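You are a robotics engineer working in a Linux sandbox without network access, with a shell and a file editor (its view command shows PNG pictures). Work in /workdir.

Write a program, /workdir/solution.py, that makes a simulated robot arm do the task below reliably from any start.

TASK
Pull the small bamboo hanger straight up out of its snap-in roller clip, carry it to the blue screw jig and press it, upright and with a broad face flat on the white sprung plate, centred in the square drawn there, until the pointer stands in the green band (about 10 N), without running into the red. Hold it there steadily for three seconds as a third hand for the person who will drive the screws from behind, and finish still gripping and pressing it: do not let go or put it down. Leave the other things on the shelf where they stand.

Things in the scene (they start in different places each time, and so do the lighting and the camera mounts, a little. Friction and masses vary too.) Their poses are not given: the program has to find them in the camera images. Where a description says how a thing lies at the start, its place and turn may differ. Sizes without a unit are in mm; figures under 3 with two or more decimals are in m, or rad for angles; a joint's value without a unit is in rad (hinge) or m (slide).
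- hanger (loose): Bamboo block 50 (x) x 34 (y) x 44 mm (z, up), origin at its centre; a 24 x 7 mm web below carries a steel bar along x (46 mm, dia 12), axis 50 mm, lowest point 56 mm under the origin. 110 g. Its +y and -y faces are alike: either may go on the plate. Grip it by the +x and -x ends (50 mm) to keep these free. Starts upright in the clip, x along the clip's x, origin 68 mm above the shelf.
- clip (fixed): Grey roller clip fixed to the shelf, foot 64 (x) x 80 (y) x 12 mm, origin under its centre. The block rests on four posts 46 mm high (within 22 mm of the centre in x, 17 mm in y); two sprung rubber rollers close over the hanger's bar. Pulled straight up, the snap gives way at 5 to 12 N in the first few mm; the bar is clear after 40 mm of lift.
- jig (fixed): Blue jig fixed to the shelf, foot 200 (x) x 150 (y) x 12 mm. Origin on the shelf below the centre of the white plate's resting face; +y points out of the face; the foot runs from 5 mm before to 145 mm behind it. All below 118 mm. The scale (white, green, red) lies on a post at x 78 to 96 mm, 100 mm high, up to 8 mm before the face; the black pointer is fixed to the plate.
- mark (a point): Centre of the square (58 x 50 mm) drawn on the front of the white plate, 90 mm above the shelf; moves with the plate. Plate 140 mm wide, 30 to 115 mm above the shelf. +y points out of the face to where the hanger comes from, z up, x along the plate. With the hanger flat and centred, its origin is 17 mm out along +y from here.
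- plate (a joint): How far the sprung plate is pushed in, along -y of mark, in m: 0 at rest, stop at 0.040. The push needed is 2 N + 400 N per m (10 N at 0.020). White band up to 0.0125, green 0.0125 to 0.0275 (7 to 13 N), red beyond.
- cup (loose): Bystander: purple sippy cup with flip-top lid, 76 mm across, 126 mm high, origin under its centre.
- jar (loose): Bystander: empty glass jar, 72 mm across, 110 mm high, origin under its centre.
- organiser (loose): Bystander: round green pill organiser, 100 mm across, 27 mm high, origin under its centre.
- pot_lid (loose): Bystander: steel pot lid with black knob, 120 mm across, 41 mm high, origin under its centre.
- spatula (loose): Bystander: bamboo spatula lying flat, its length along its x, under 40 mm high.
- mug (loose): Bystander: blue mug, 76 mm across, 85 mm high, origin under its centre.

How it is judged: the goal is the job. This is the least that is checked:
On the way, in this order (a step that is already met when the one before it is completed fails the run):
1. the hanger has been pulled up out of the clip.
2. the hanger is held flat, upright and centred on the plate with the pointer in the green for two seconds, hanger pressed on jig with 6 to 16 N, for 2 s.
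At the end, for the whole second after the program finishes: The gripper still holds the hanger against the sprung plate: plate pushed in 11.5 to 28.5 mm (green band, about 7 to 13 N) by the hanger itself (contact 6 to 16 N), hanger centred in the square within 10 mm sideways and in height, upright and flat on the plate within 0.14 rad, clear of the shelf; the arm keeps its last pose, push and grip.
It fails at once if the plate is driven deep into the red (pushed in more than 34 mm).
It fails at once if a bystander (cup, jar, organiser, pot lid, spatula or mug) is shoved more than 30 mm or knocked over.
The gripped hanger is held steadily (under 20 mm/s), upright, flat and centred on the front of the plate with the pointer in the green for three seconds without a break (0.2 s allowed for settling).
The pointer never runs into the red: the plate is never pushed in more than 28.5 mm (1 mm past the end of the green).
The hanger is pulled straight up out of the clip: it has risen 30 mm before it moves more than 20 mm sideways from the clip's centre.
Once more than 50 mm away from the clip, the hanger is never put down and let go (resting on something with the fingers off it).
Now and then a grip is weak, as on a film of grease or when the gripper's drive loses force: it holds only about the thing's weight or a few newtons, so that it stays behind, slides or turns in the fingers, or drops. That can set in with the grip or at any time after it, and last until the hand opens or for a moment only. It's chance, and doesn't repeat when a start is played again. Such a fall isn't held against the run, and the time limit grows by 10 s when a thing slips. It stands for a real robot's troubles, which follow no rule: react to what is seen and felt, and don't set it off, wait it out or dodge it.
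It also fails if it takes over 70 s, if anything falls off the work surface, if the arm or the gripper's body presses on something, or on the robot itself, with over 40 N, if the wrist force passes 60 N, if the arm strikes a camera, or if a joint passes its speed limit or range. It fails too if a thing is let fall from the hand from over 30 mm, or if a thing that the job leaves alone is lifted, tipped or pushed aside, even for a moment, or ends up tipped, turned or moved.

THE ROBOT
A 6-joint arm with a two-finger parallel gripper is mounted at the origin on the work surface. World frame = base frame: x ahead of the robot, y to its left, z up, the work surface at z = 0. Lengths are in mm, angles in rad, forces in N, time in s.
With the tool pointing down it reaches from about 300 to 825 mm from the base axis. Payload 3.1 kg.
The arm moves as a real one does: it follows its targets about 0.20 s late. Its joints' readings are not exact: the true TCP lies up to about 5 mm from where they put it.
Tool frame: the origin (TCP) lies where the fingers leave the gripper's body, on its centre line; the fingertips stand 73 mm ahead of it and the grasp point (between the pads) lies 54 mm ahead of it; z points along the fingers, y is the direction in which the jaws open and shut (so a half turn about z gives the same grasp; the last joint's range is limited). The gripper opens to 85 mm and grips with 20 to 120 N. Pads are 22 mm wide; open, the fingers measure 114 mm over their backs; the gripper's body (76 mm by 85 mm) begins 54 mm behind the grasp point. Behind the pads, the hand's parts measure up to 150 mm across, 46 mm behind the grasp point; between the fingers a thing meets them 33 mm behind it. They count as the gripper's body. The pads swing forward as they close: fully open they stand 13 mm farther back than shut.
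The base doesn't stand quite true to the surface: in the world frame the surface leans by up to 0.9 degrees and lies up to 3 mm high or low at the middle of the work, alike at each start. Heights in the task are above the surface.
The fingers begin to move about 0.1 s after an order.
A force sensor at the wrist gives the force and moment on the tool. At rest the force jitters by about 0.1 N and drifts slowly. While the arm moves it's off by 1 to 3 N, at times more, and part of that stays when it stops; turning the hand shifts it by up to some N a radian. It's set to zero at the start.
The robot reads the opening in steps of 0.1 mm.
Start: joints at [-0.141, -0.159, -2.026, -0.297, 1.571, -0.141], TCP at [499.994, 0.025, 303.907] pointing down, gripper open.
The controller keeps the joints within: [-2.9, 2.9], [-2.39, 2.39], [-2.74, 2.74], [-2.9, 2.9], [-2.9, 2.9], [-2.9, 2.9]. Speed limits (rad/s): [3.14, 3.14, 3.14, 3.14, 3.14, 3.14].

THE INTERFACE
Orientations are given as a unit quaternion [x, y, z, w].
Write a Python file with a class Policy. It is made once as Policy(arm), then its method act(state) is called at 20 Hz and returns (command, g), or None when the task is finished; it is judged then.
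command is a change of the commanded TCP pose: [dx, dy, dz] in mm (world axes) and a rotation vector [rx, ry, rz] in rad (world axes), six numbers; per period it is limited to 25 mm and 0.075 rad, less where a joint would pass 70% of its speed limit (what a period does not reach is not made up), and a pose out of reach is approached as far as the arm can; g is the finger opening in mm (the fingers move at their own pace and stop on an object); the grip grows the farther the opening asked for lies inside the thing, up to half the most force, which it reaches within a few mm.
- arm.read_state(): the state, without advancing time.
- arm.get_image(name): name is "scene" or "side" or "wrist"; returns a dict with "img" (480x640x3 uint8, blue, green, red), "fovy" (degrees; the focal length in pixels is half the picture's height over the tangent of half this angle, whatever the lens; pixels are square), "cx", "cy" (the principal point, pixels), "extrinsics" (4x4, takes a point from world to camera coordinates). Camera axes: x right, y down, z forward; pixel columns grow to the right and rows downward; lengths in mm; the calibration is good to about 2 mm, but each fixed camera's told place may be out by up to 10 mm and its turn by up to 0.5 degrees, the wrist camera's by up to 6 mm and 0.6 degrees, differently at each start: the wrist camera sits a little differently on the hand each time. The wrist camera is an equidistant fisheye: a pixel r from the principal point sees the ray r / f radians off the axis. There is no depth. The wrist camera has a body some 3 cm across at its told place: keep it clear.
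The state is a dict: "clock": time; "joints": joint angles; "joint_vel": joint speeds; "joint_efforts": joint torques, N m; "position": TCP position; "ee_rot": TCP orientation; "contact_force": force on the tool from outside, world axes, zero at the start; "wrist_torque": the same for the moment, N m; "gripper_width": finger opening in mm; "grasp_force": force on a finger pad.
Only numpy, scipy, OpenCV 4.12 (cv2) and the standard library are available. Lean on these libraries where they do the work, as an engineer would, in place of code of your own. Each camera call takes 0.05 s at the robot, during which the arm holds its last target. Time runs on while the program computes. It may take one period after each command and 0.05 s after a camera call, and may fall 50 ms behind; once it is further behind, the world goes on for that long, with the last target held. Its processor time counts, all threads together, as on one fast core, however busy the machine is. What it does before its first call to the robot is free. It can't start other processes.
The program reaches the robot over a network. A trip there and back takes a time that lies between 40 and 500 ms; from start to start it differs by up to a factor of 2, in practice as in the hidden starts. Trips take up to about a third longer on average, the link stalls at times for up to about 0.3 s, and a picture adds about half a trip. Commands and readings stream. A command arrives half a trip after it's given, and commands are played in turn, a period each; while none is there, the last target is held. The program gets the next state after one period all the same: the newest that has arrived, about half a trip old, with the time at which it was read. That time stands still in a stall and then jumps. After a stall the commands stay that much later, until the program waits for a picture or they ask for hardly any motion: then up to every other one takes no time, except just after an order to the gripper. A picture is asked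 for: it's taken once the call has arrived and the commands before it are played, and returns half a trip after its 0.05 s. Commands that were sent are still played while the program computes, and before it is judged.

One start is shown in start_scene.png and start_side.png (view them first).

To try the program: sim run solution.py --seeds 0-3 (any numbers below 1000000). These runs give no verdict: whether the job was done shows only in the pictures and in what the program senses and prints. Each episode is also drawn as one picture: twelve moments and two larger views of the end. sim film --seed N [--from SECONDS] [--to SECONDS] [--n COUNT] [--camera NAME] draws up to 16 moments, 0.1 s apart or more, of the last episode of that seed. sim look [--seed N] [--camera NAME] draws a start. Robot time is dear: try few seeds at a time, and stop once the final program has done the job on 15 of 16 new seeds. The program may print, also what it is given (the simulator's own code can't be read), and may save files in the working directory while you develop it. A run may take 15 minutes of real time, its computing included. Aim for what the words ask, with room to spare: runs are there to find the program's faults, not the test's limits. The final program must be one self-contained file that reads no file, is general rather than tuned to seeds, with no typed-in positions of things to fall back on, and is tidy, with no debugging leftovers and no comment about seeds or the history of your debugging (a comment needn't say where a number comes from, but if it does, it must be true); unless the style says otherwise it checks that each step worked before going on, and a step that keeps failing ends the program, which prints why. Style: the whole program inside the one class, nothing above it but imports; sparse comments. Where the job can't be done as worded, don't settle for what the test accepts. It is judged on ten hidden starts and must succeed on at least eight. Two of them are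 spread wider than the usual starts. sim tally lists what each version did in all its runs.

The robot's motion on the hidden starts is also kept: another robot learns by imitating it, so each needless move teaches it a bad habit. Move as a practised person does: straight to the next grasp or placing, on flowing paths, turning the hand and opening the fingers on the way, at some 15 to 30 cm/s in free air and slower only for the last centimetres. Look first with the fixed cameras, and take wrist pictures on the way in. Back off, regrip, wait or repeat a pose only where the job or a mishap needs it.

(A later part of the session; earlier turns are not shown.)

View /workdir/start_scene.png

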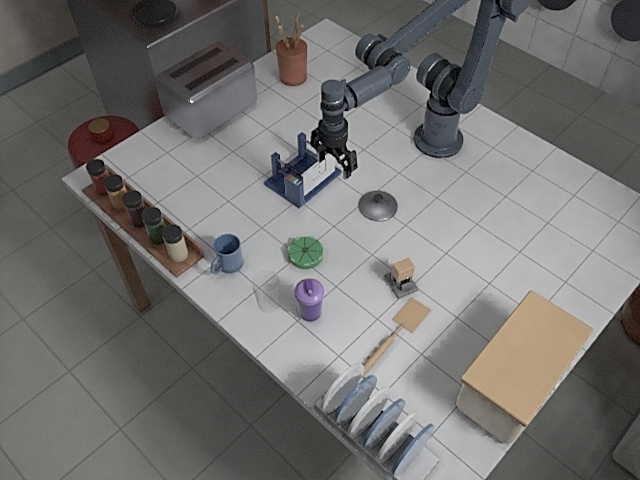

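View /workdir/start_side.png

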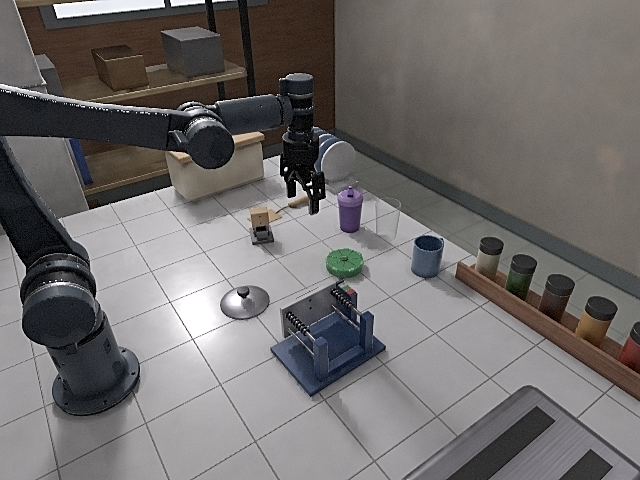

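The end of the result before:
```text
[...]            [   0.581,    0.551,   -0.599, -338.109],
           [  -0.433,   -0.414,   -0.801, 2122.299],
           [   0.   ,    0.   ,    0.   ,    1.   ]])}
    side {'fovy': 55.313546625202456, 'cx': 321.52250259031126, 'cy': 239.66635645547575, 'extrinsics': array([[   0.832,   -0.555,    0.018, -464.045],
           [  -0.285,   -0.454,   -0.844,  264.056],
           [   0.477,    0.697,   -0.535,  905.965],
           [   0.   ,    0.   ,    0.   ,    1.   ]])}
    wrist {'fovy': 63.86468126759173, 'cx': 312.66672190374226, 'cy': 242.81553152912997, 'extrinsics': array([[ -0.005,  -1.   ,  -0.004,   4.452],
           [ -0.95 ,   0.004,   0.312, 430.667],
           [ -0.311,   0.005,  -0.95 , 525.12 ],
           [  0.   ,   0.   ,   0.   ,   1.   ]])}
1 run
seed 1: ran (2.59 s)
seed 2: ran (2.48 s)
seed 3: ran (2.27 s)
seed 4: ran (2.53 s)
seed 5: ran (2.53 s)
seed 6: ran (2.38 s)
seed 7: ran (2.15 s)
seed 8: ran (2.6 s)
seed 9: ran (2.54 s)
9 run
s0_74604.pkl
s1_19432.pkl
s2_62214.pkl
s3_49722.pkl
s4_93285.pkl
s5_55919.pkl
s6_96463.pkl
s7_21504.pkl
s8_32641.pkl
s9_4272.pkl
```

```bash
cd /workdir; cat > mont.py <<'E'
import pickle,glob,cv2,numpy as np
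from scipy.spatial.transform import Rotation as R
np.set_printoptions(precision=3,suppress=True,linewidth=150)
D=[pickle.load(open(f,'rb')) for f in sorted(glob.glob('data/s*.pkl'))]
for n in ('scene','side','wrist'):
    ims=[d[n]['img'] for d in D[:9]]
    cv2.imwrite('pics/m_%s.png'%n,np.vstack([np.hstack(ims[i*3:i*3+3]) for i in range(3)]))
for d in D:
    st=d['st'];T=np.eye(4);T[:3,:3]=R.from_quat(st['ee_rot']).as_matrix();T[:3,3]=st['position']
    C=np.linalg.inv(T)@np.linalg.inv(d['wrist']['extrinsics'])
    print(st['position'],st['ee_rot'],C[:3,3],R.from_matrix(C[:3,:3]).as_rotvec(),[ (round(d[n]['fovy'],1),round(d[n]['cx']),round(d[n]['cy'])) for n in ('scene','side','wrist')])
print(C)
E
python3 mont.py
```

View /workdir/pics/m_wrist.png

View /workdir/pics/m_scene.png

View /workdir/pics/m_side.png

```text
[497.449  -1.41  296.17 ] [ 1.    -0.002 -0.009 -0.002] [ 74.062  -2.227 -70.079] [-0.235 -0.233  1.559] [(40.8, 333, 240), (55.3, 322, 240), (63.9, 313, 243)]
[497.447  -1.401 296.162] [ 1.    -0.002 -0.009 -0.002] [ 74.048  -2.21  -69.946] [-0.235 -0.233  1.559] [(40.8, 333, 240), (55.3, 322, 240), (63.9, 313, 243)]
[497.447  -1.405 296.161] [ 1.    -0.002 -0.009 -0.002] [ 74.05   -2.213 -69.944] [-0.235 -0.233  1.559] [(40.8, 333, 240), (55.3, 322, 240), (63.9, 313, 243)]
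[497.446  -1.401 296.159] [ 1.    -0.002 -0.009 -0.002] [ 74.042  -2.192 -69.834] [-0.235 -0.234  1.559] [(40.8, 333, 240), (55.3, 322, 240), (63.9, 313, 243)]
[497.446  -1.404 296.16 ] [ 1.    -0.002 -0.009 -0.002] [ 74.059  -2.215 -70.04 ] [-0.235 -0.233  1.559] [(40.8, 333, 240), (55.3, 322, 240), (63.9, 313, 243)]
[497.446  -1.412 296.166] [ 1.    -0.002 -0.009 -0.002] [ 74.066  -2.234 -70.124] [-0.235 -0.233  1.559] [(40.8, 333, 240), (55.3, 322, 240), (63.9, 313, 243)]
[497.448  -1.403 296.167] [ 1.    -0.002 -0.009 -0.002] [ 74.045  -2.207 -69.899] [-0.235 -0.233  1.559] [(40.8, 333, 240), (55.3, 322, 240), (63.9, 313, 243)]
[497.449  -1.408 296.162] [ 1.    -0.002 -0.009 -0.002] [ 74.047  -2.203 -69.883] [-0.235 -0.233  1.559] [(40.8, 333, 240), (55.3, 322, 240), (63.9, 313, 243)]
[497.441  -1.403 296.153] [ 1.    -0.002 -0.009 -0.002] [ 74.052  -2.205 -69.957] [-0.235 -0.233  1.559] [(40.8, 333, 240), (55.3, 322, 240), (63.9, 313, 243)]
[497.446  -1.402 296.17 ] [ 1.    -0.002 -0.009 -0.002] [ 74.063  -2.207 -70.08 ] [-0.235 -0.233  1.559] [(40.8, 333, 240), (55.3, 322, 240), (63.9, 313, 243)]
[[ -0.001  -0.956  -0.294  74.063]
 [  1.     -0.001   0.001  -2.207]
 [ -0.001  -0.294   0.956 -70.08 ]
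 [  0.      0.      0.      1.   ]]
```

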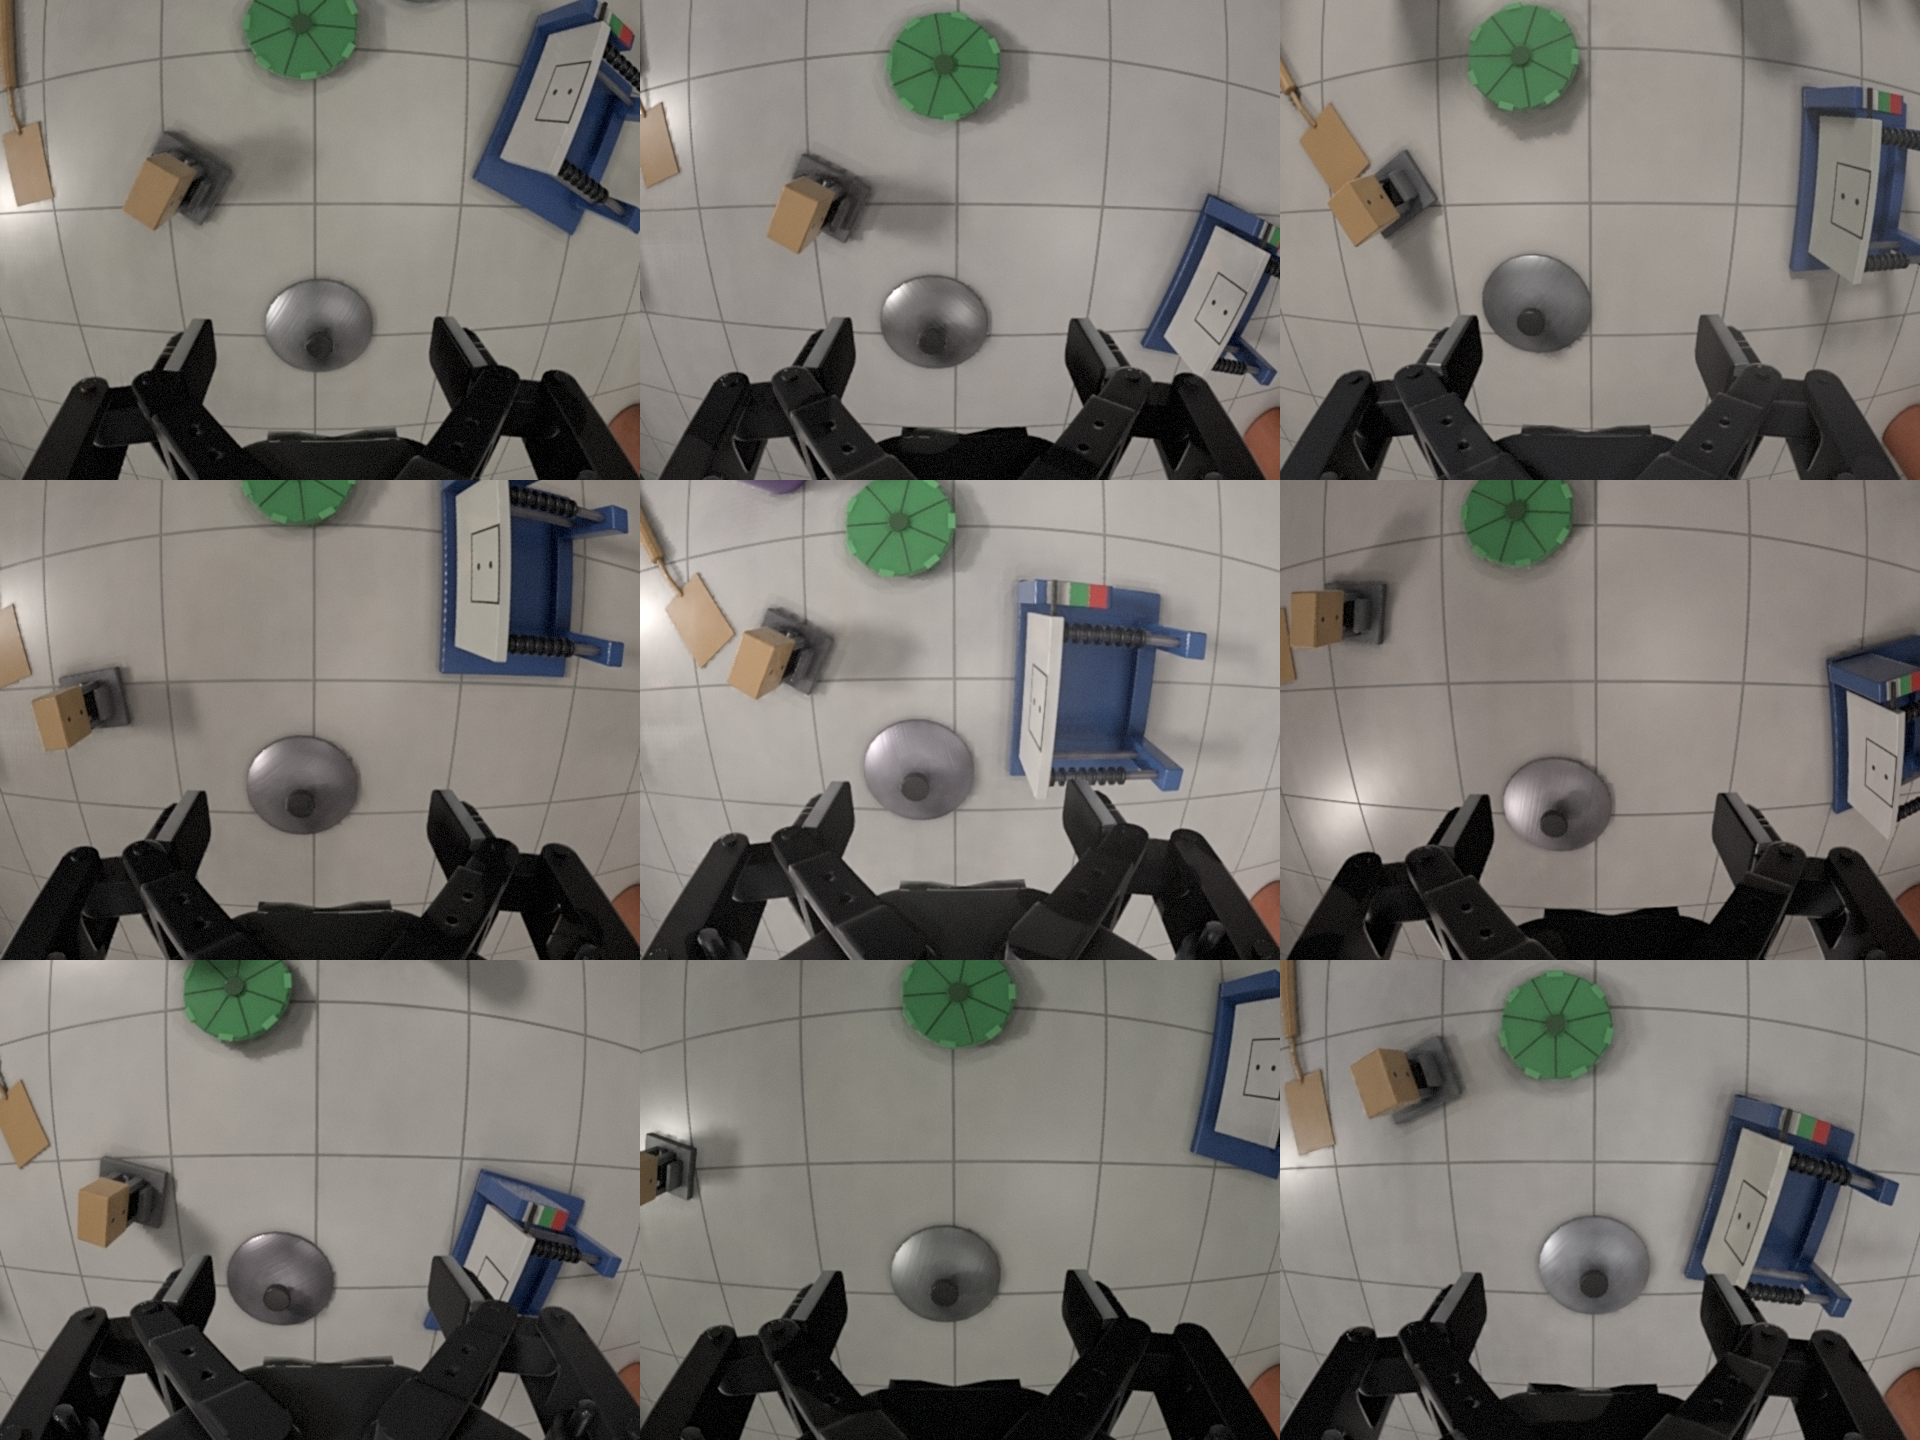

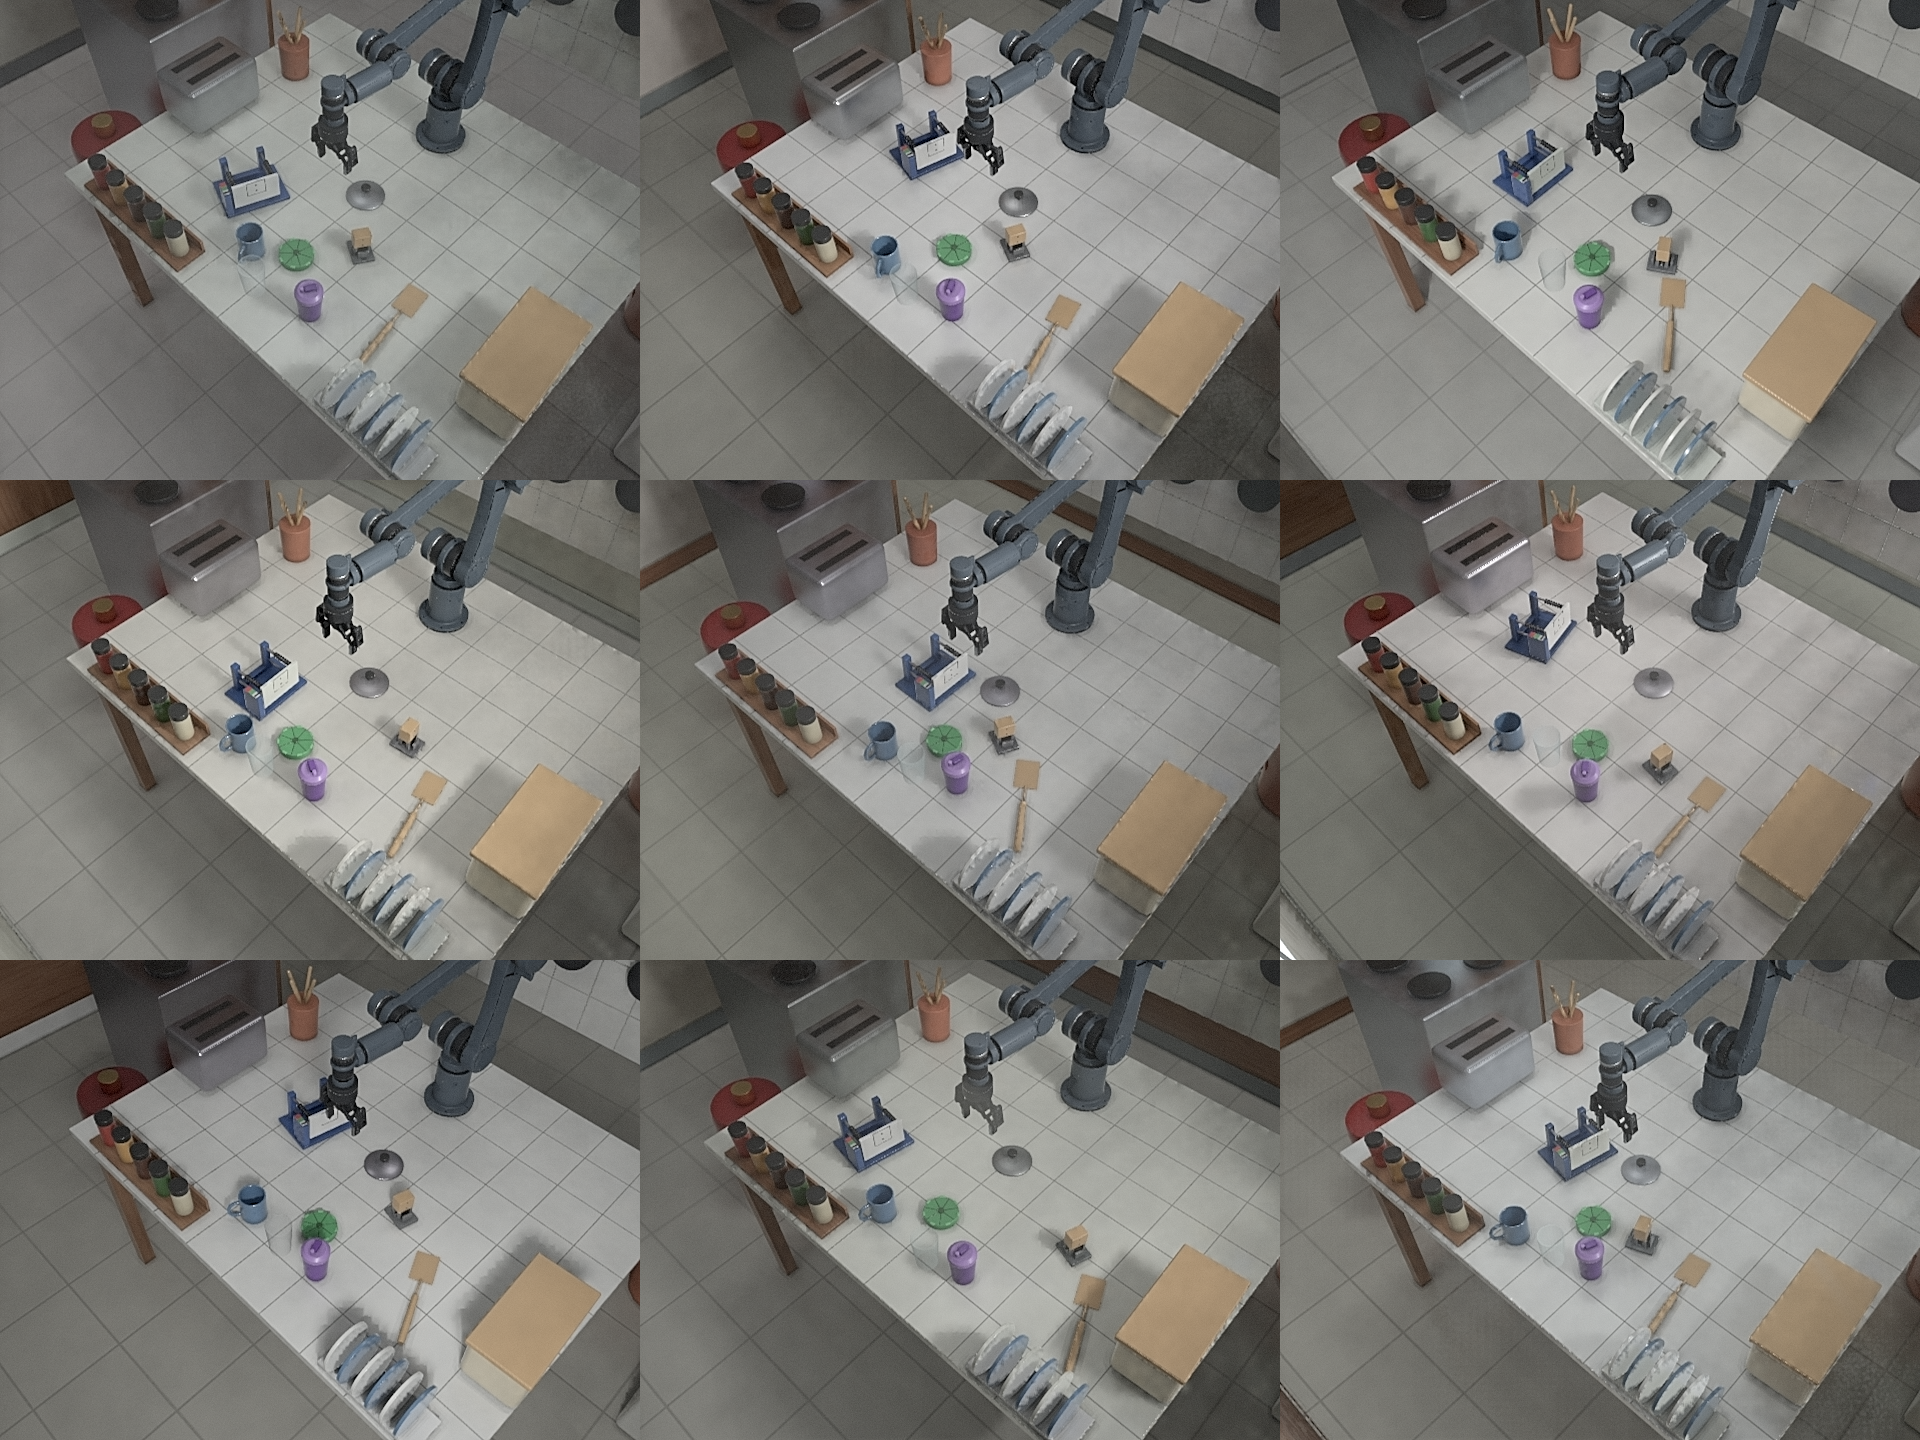

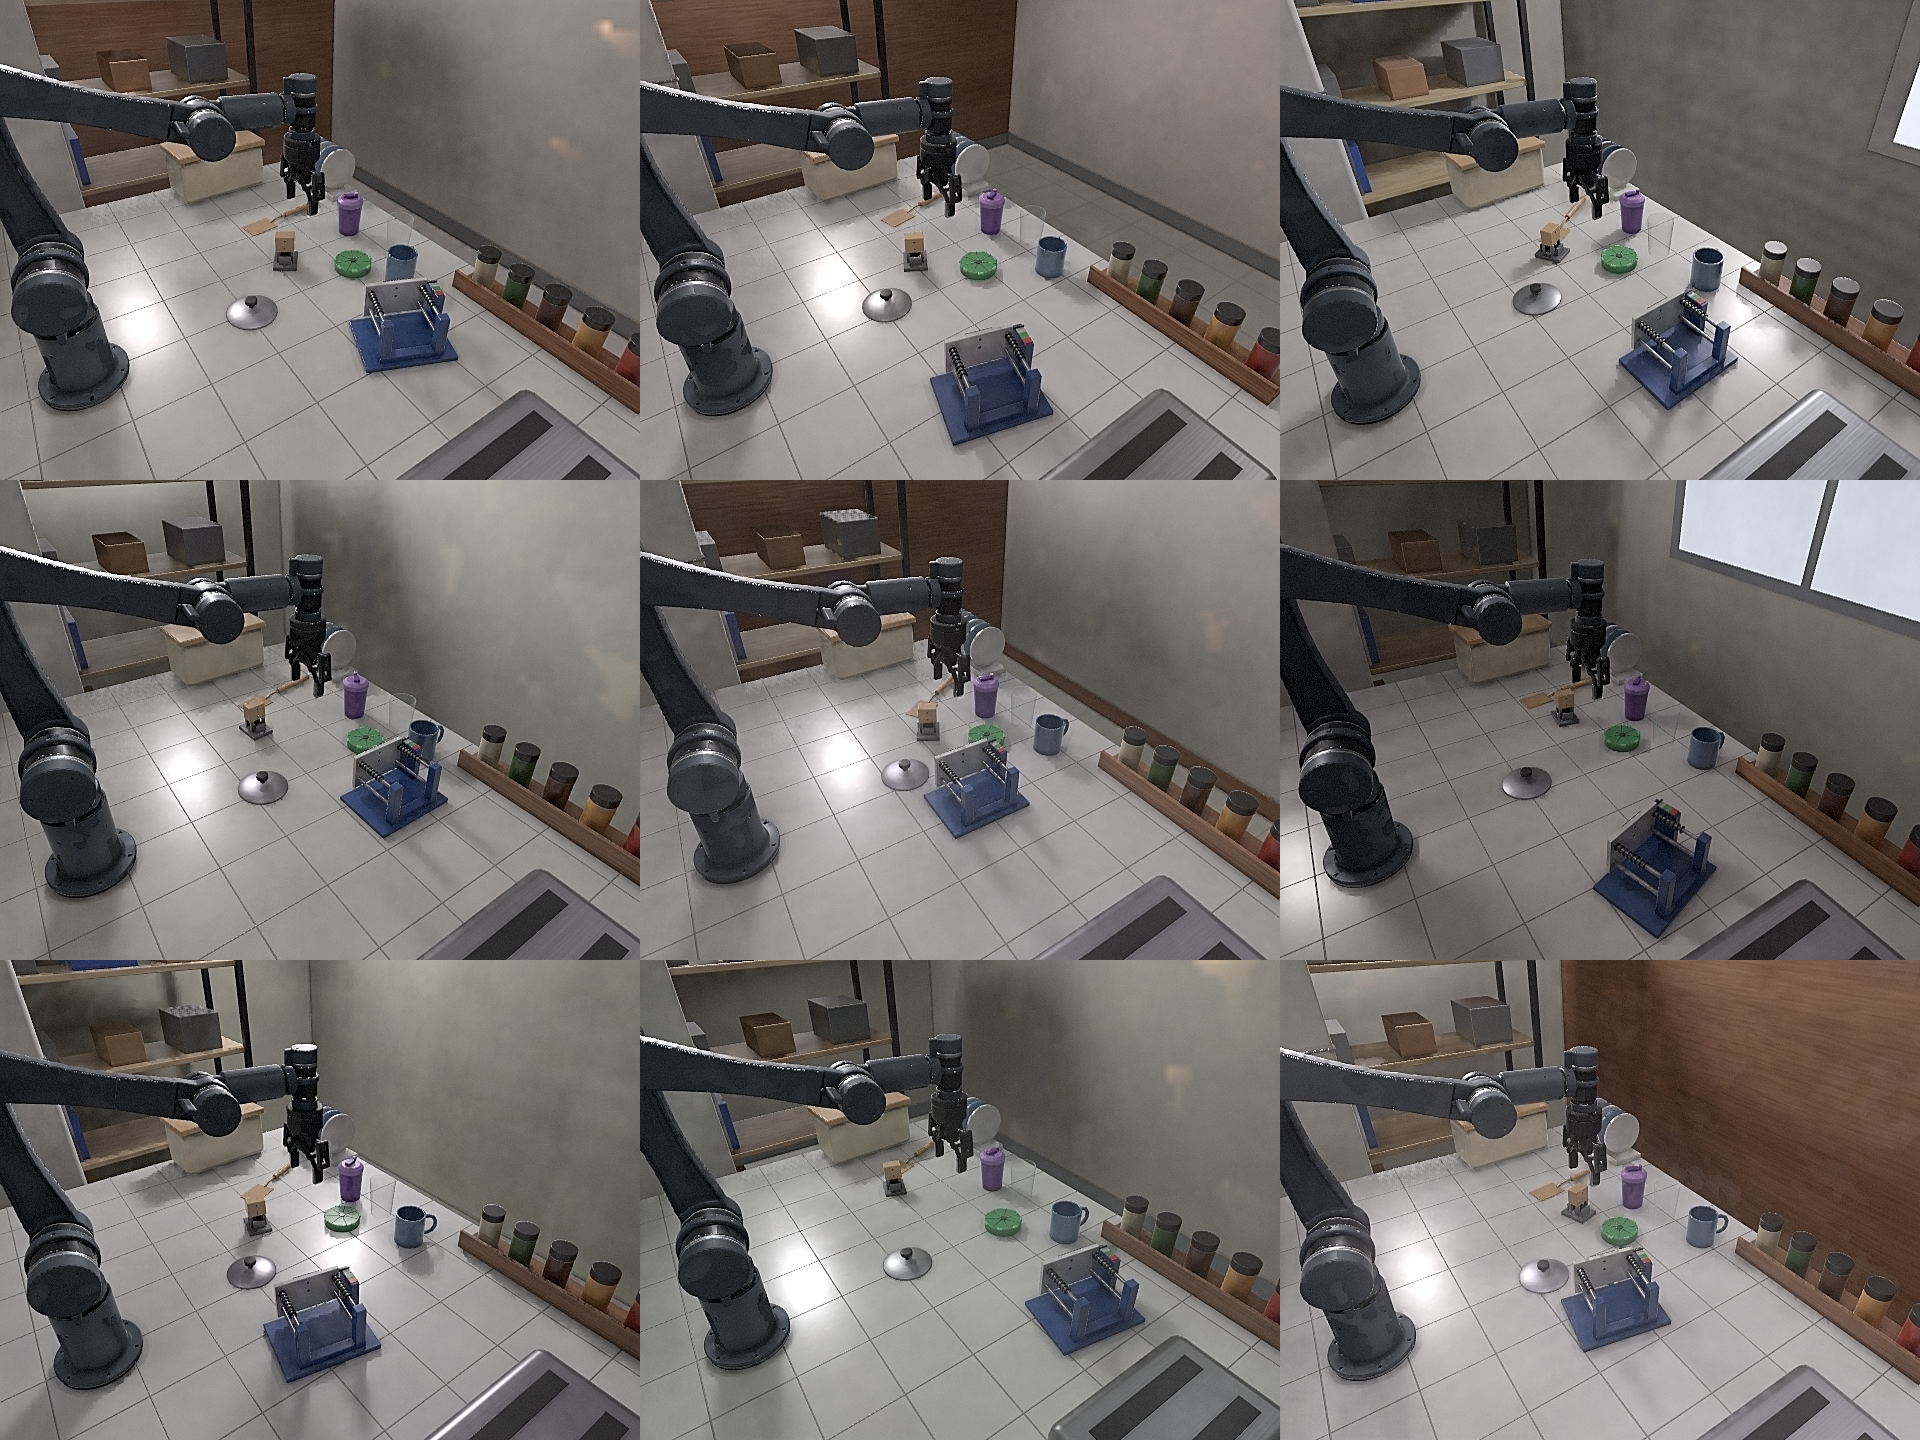

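```bash
cd /workdir; cat > z.py <<'E'
import pickle,glob,cv2,numpy as np
D=[pickle.load(open(f,'rb')) for f in sorted(glob.glob('data/s*.pkl'))]
def c(i,n,x,y,w,s): return cv2.resize(D[i][n]['img'][y:y+w,x:x+w],(s,s),interpolation=cv2.INTER_CUBIC)
a=np.hstack([c(4,'wrist',355,85,240,720),c(1,'side',280,310,144,720)])
b=np.hstack([c(0,'scene',205,135,90,480),c(0,'scene',332,215,60,480),c(2,'wrist',30,130,140,480)])
cv2.imwrite('pics/z.png',np.vstack([a,b]))
E
python3 z.py
```

View /workdir/pics/z.png

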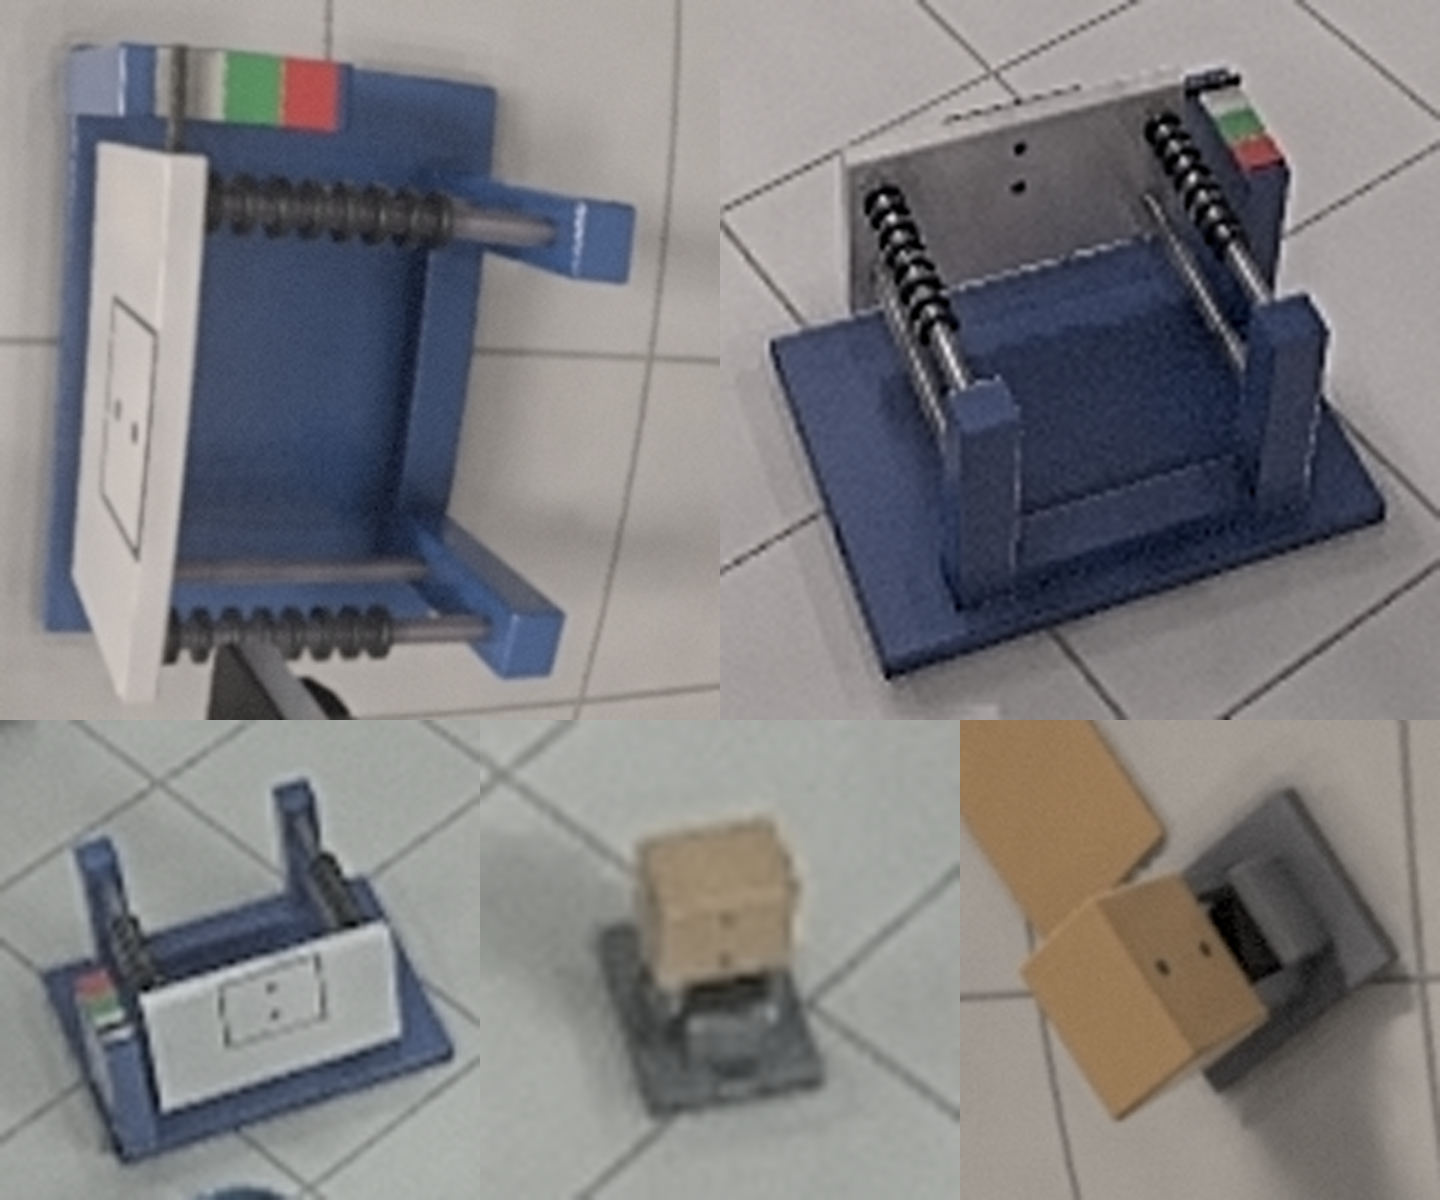

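```bash
cd /workdir; cat > g.py <<'E'
import pickle,glob,cv2,numpy as np
from scipy.optimize import least_squares
from scipy.spatial.transform import Rotation as R
np.set_printoptions(precision=2,suppress=True)
D=[pickle.load(open(f,'rb')) for f in sorted(glob.glob('data/s*.pkl'))]
def rays(v,px,fish):
    f=240/np.tan(np.radians(v['fovy'])/2); q=(px-[v['cx'],v['cy']])/f
    if fish:
        r=np.linalg.norm(q,axis=1,keepdims=True); q=q*np.tan(r)/r
    return q
def go(v,fish,off,s,known,unk):
    P=np.array([k[0] for k in known],float); px=(np.array([k[1] for k in known])+.5)/s-.5+off
    q=rays(v,px,fish)
    ok,r,t=cv2.solvePnP(P,q,np.eye(3),None,flags=cv2.SOLVEPNP_SQPNP); r,t=cv2.solvePnPRefineLM(P,q,np.eye(3),None,r,t)
    Rm=cv2.Rodrigues(r)[0];t=t.ravel(); c=P@Rm.T+t; print('res',((c[:,:2]/c[:,2:]-q)*400).round(1).tolist())
    T=np.eye(4);T[:3,:3]=Rm;T[:3,3]=t; W=np.linalg.inv(v['extrinsics'])@T; print(W[:3,3],R.from_matrix(W[:3,:3]).as_rotvec()*57.3)
    for name,p,ax,val in unk:
        d=Rm.T@np.r_[rays(v,(np.array([p])+.5)/s-.5+off,fish)[0],1];o=-Rm.T@t
        print(name,o+d*(val-o[ax])/d[ax])
go(D[4]['wrist'],1,[355,85],3,[((100,5,12),(72,48)),((100,-145,12),(496,88)),((-100,5,12),(53,630)),((70,0,30),(97,143)),((-70,0,30),(72,570)),((70,0,115),(170,153)),((-70,0,115),(125,700)),((96,-12.5,100),(225,52)),((78,-12.5,100),(221,123)),((96,-27.5,100),(286,57)),((78,-27.5,100),(281,127))],
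[('red',(339,62),2,100),('red',(335,131),2,100),('postback',(351,64),2,100),('postfront',(124,44),2,100),('white',(158,47),2,100),('plateback',(207,156),2,115),('pointer',(180,46),2,104)]+[('post',p,2,z) for z in (110,116) for p in [(588,202),(634,206),(628,282),(581,279),(510,618),(562,612),(552,668),(503,678)]]+[('sq',p,1,0) for p in [(116,298),(157,333),(138,560),(100,487),(118,409),(135,433)]])
go(D[1]['side'],0,[280-144,310],5,[((-100,5,12),(772,342)),((-100,-145,12),(888,668)),((100,-145,12),(1384,502)),((-100,-145,0),(890,682)),((-70,0,115),(838,152)),((70,0,115),(1182,70)),((78,-27.5,100),(1232,143)),((96,-27.5,100),(1268,134))],
[('postfoot',p,2,12) for p in [(955,610),(1015,592),(1257,520),(1308,503)]]+[('top',p,2,z) for z in (110,116) for p in [(948,388),(1003,374),(1018,410),(962,426),(1258,305),(1308,293),(1328,325),(1277,339)]])
E
python3 g.py
```

```text
res [[2.9, -2.4], [0.1, 0.4], [-3.3, 0.3], [2.6, -1.3], [0.7, 1.3], [5.0, 0.7], [2.3, 0.7], [-1.8, -0.6], [-1.7, 0.2], [-3.4, -0.1], [-3.0, 0.7]]
[494.69 -64.59 -11.63] [ 1.5  -0.54 -1.44]
red [ 96.3  -44.17 100.  ]
red [ 78.8  -44.18 100.  ]
postback [ 96.17 -47.53 100.  ]
postfront [ 95.48  11.61 100.  ]
white [ 95.4    3.21 100.  ]
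plateback [ 70.3   -5.72 115.  ]
pointer [ 95.86  -1.12 104.  ]
post [  68.83 -117.82  110.  ]
post [  69.55 -134.32  110.  ]
post [  48.6  -135.51  110.  ]
post [  48.02 -118.51  110.  ]
post [ -50.72 -115.4   110.  ]
post [ -49.51 -134.46  110.  ]
post [ -68.2  -136.25  110.  ]
post [ -70.5  -118.35  110.  ]
post [  69.08 -113.4   116.  ]
post [  69.79 -129.53  116.  ]
post [  49.31 -130.69  116.  ]
post [  48.75 -114.07  116.  ]
post [ -47.75 -111.04  116.  ]
post [ -46.57 -129.66  116.  ]
post [ -64.83 -131.41  116.  ]
post [ -67.08 -113.92  116.  ]
sq [26.29  0.   57.18]
sq [ 25.69   0.   102.77]
sq [-33.49   0.   105.09]
sq [-30.89   0.    55.42]
sq [-3.01  0.   69.2 ]
sq [-3.84  0.   89.76]
res [[0.1, -0.7], [0.1, -0.4], [0.8, 1.1], [-0.3, 0.5], [1.3, 0.3], [-0.4, 0.1], [-1.3, -0.4], [-0.4, -0.7]]
[ 438.15 -248.27   -7.73] [  0.84  -1.11 -15.82]
postfoot [ -70.33 -132.1    12.  ]
postfoot [ -47.07 -132.34   12.  ]
postfoot [  50.3 -133.6   12. ]
postfoot [  71.95 -133.16   12.  ]
top [ -67.07 -109.77  110.  ]
top [ -46.9  -110.37  110.  ]
top [ -47.24 -125.94  110.  ]
top [ -67.71 -125.9   110.  ]
top [  50.94 -111.59  110.  ]
top [  70.56 -112.46  110.  ]
top [  70.86 -127.58  110.  ]
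top [  50.79 -127.31  110.  ]
top [ -68.69 -114.02  116.  ]
top [ -48.7  -114.61  116.  ]
top [ -49.05 -130.05  116.  ]
top [ -69.33 -130.01  116.  ]
top [  48.25 -115.82  116.  ]
top [  67.69 -116.68  116.  ]
top [  68.   -131.67  116.  ]
top [  48.1 -131.4  116. ]
```

```bash
cd /workdir; sed -i 's/,((96,-12.5,100),(225,52)),((78,-12.5,100),(221,123)),((96,-27.5,100),(286,57)),((78,-27.5,100),(281,127))\]/]/; s/\[(.red.,(339,62),2,100)/[("g",p,2,101) for p in [(225,52),(221,123),(286,57),(281,127)]]+[("red",(339,62),2,100)/' g.py; python3 g.py | head -36
```

```text
res [[1.2, -0.7], [-0.7, -0.6], [-1.9, 0.4], [0.7, -0.3], [1.4, 1.2], [-0.9, 0.6], [0.3, -0.6]]
[493.5  -65.41 -14.49] [ 0.12  0.02 -0.71]
g [ 95.83 -17.27 101.  ]
g [ 78.15 -16.85 101.  ]
g [ 95.94 -33.26 101.  ]
g [ 78.28 -32.65 101.  ]
red [ 96.11 -48.07 100.  ]
red [ 78.45 -47.78 100.  ]
postback [ 95.94 -51.42 100.  ]
postfront [ 96.08   7.95 100.  ]
white [ 95.88  -0.52 100.  ]
plateback [ 70.19  -9.53 115.  ]
pointer [ 96.25  -4.99 104.  ]
post [  67.42 -120.9   110.  ]
post [  67.95 -137.14  110.  ]
post [  47.   -137.89  110.  ]
post [  46.59 -121.17  110.  ]
post [ -51.83 -116.21  110.  ]
post [ -50.66 -134.91  110.  ]
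post [ -69.18 -136.28  110.  ]
post [ -71.48 -118.72  110.  ]
post [  67.66 -116.71  116.  ]
post [  68.19 -132.59  116.  ]
post [  47.7  -133.32  116.  ]
post [  47.3  -116.97  116.  ]
post [ -48.93 -112.12  116.  ]
post [ -47.78 -130.4   116.  ]
post [ -65.89 -131.74  116.  ]
post [ -68.14 -114.58  116.  ]
sq [27.58  0.   64.37]
sq [ 27.37   0.   113.62]
sq [-31.26   0.   112.61]
sq [-30.08   0.    58.44]
sq [-1.56  0.   75.58]
sq [-2.    0.   97.89]
res [[0.1, -0.7], [0.1, -0.4], [0.8, 1.1], [-0.3, 0.5], [1.3, 0.3], [-0.4, 0.1], [-1.3, -0.4], [-0.4, -0.7]]
```

```bash
cd /workdir; cat > z.py <<'E'
import pickle,glob,cv2,numpy as np
D=[pickle.load(open(f,'rb')) for f in sorted(glob.glob('data/s*.pkl'))]
def c(i,n,x,y,w,s): return cv2.resize(D[i][n]['img'][y:y+w,x:x+w],(s,s),interpolation=cv2.INTER_CUBIC)
g=lambda a:(255*(a/255)**.6).astype('uint8')
a=g(np.hstack([c(2,'wrist',120,300,120,720),c(2,'wrist',395,300,120,720)]))
def maps(im):
    b,g,r=cv2.split(cv2.GaussianBlur(im,(0,0),.7).astype('f'))
    s=b+g+r+30
    w=np.clip(((r-b)/s-.05)/.05,0,1)*np.clip(((g-b)/s-.01)/.03,0,1)
    bl=np.clip(((b-r)/s-.07)/.06,0,1)*np.clip(((b-g)/s-.03)/.04,0,1)*np.clip(((g-r)/s+.0)/.02,0,1)
    return (np.dstack([bl,w*.6,w])*255).astype('uint8')
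cv2.imwrite('pics/z.png',a)
cv2.imwrite('pics/z2.png',np.vstack([np.hstack([maps(D[i][n]['img']) for i in (0,5,6)]) for n in ('scene','side','wrist')]))
E
python3 z.py
```

View /workdir/pics/z.png

View /workdir/pics/z2.png

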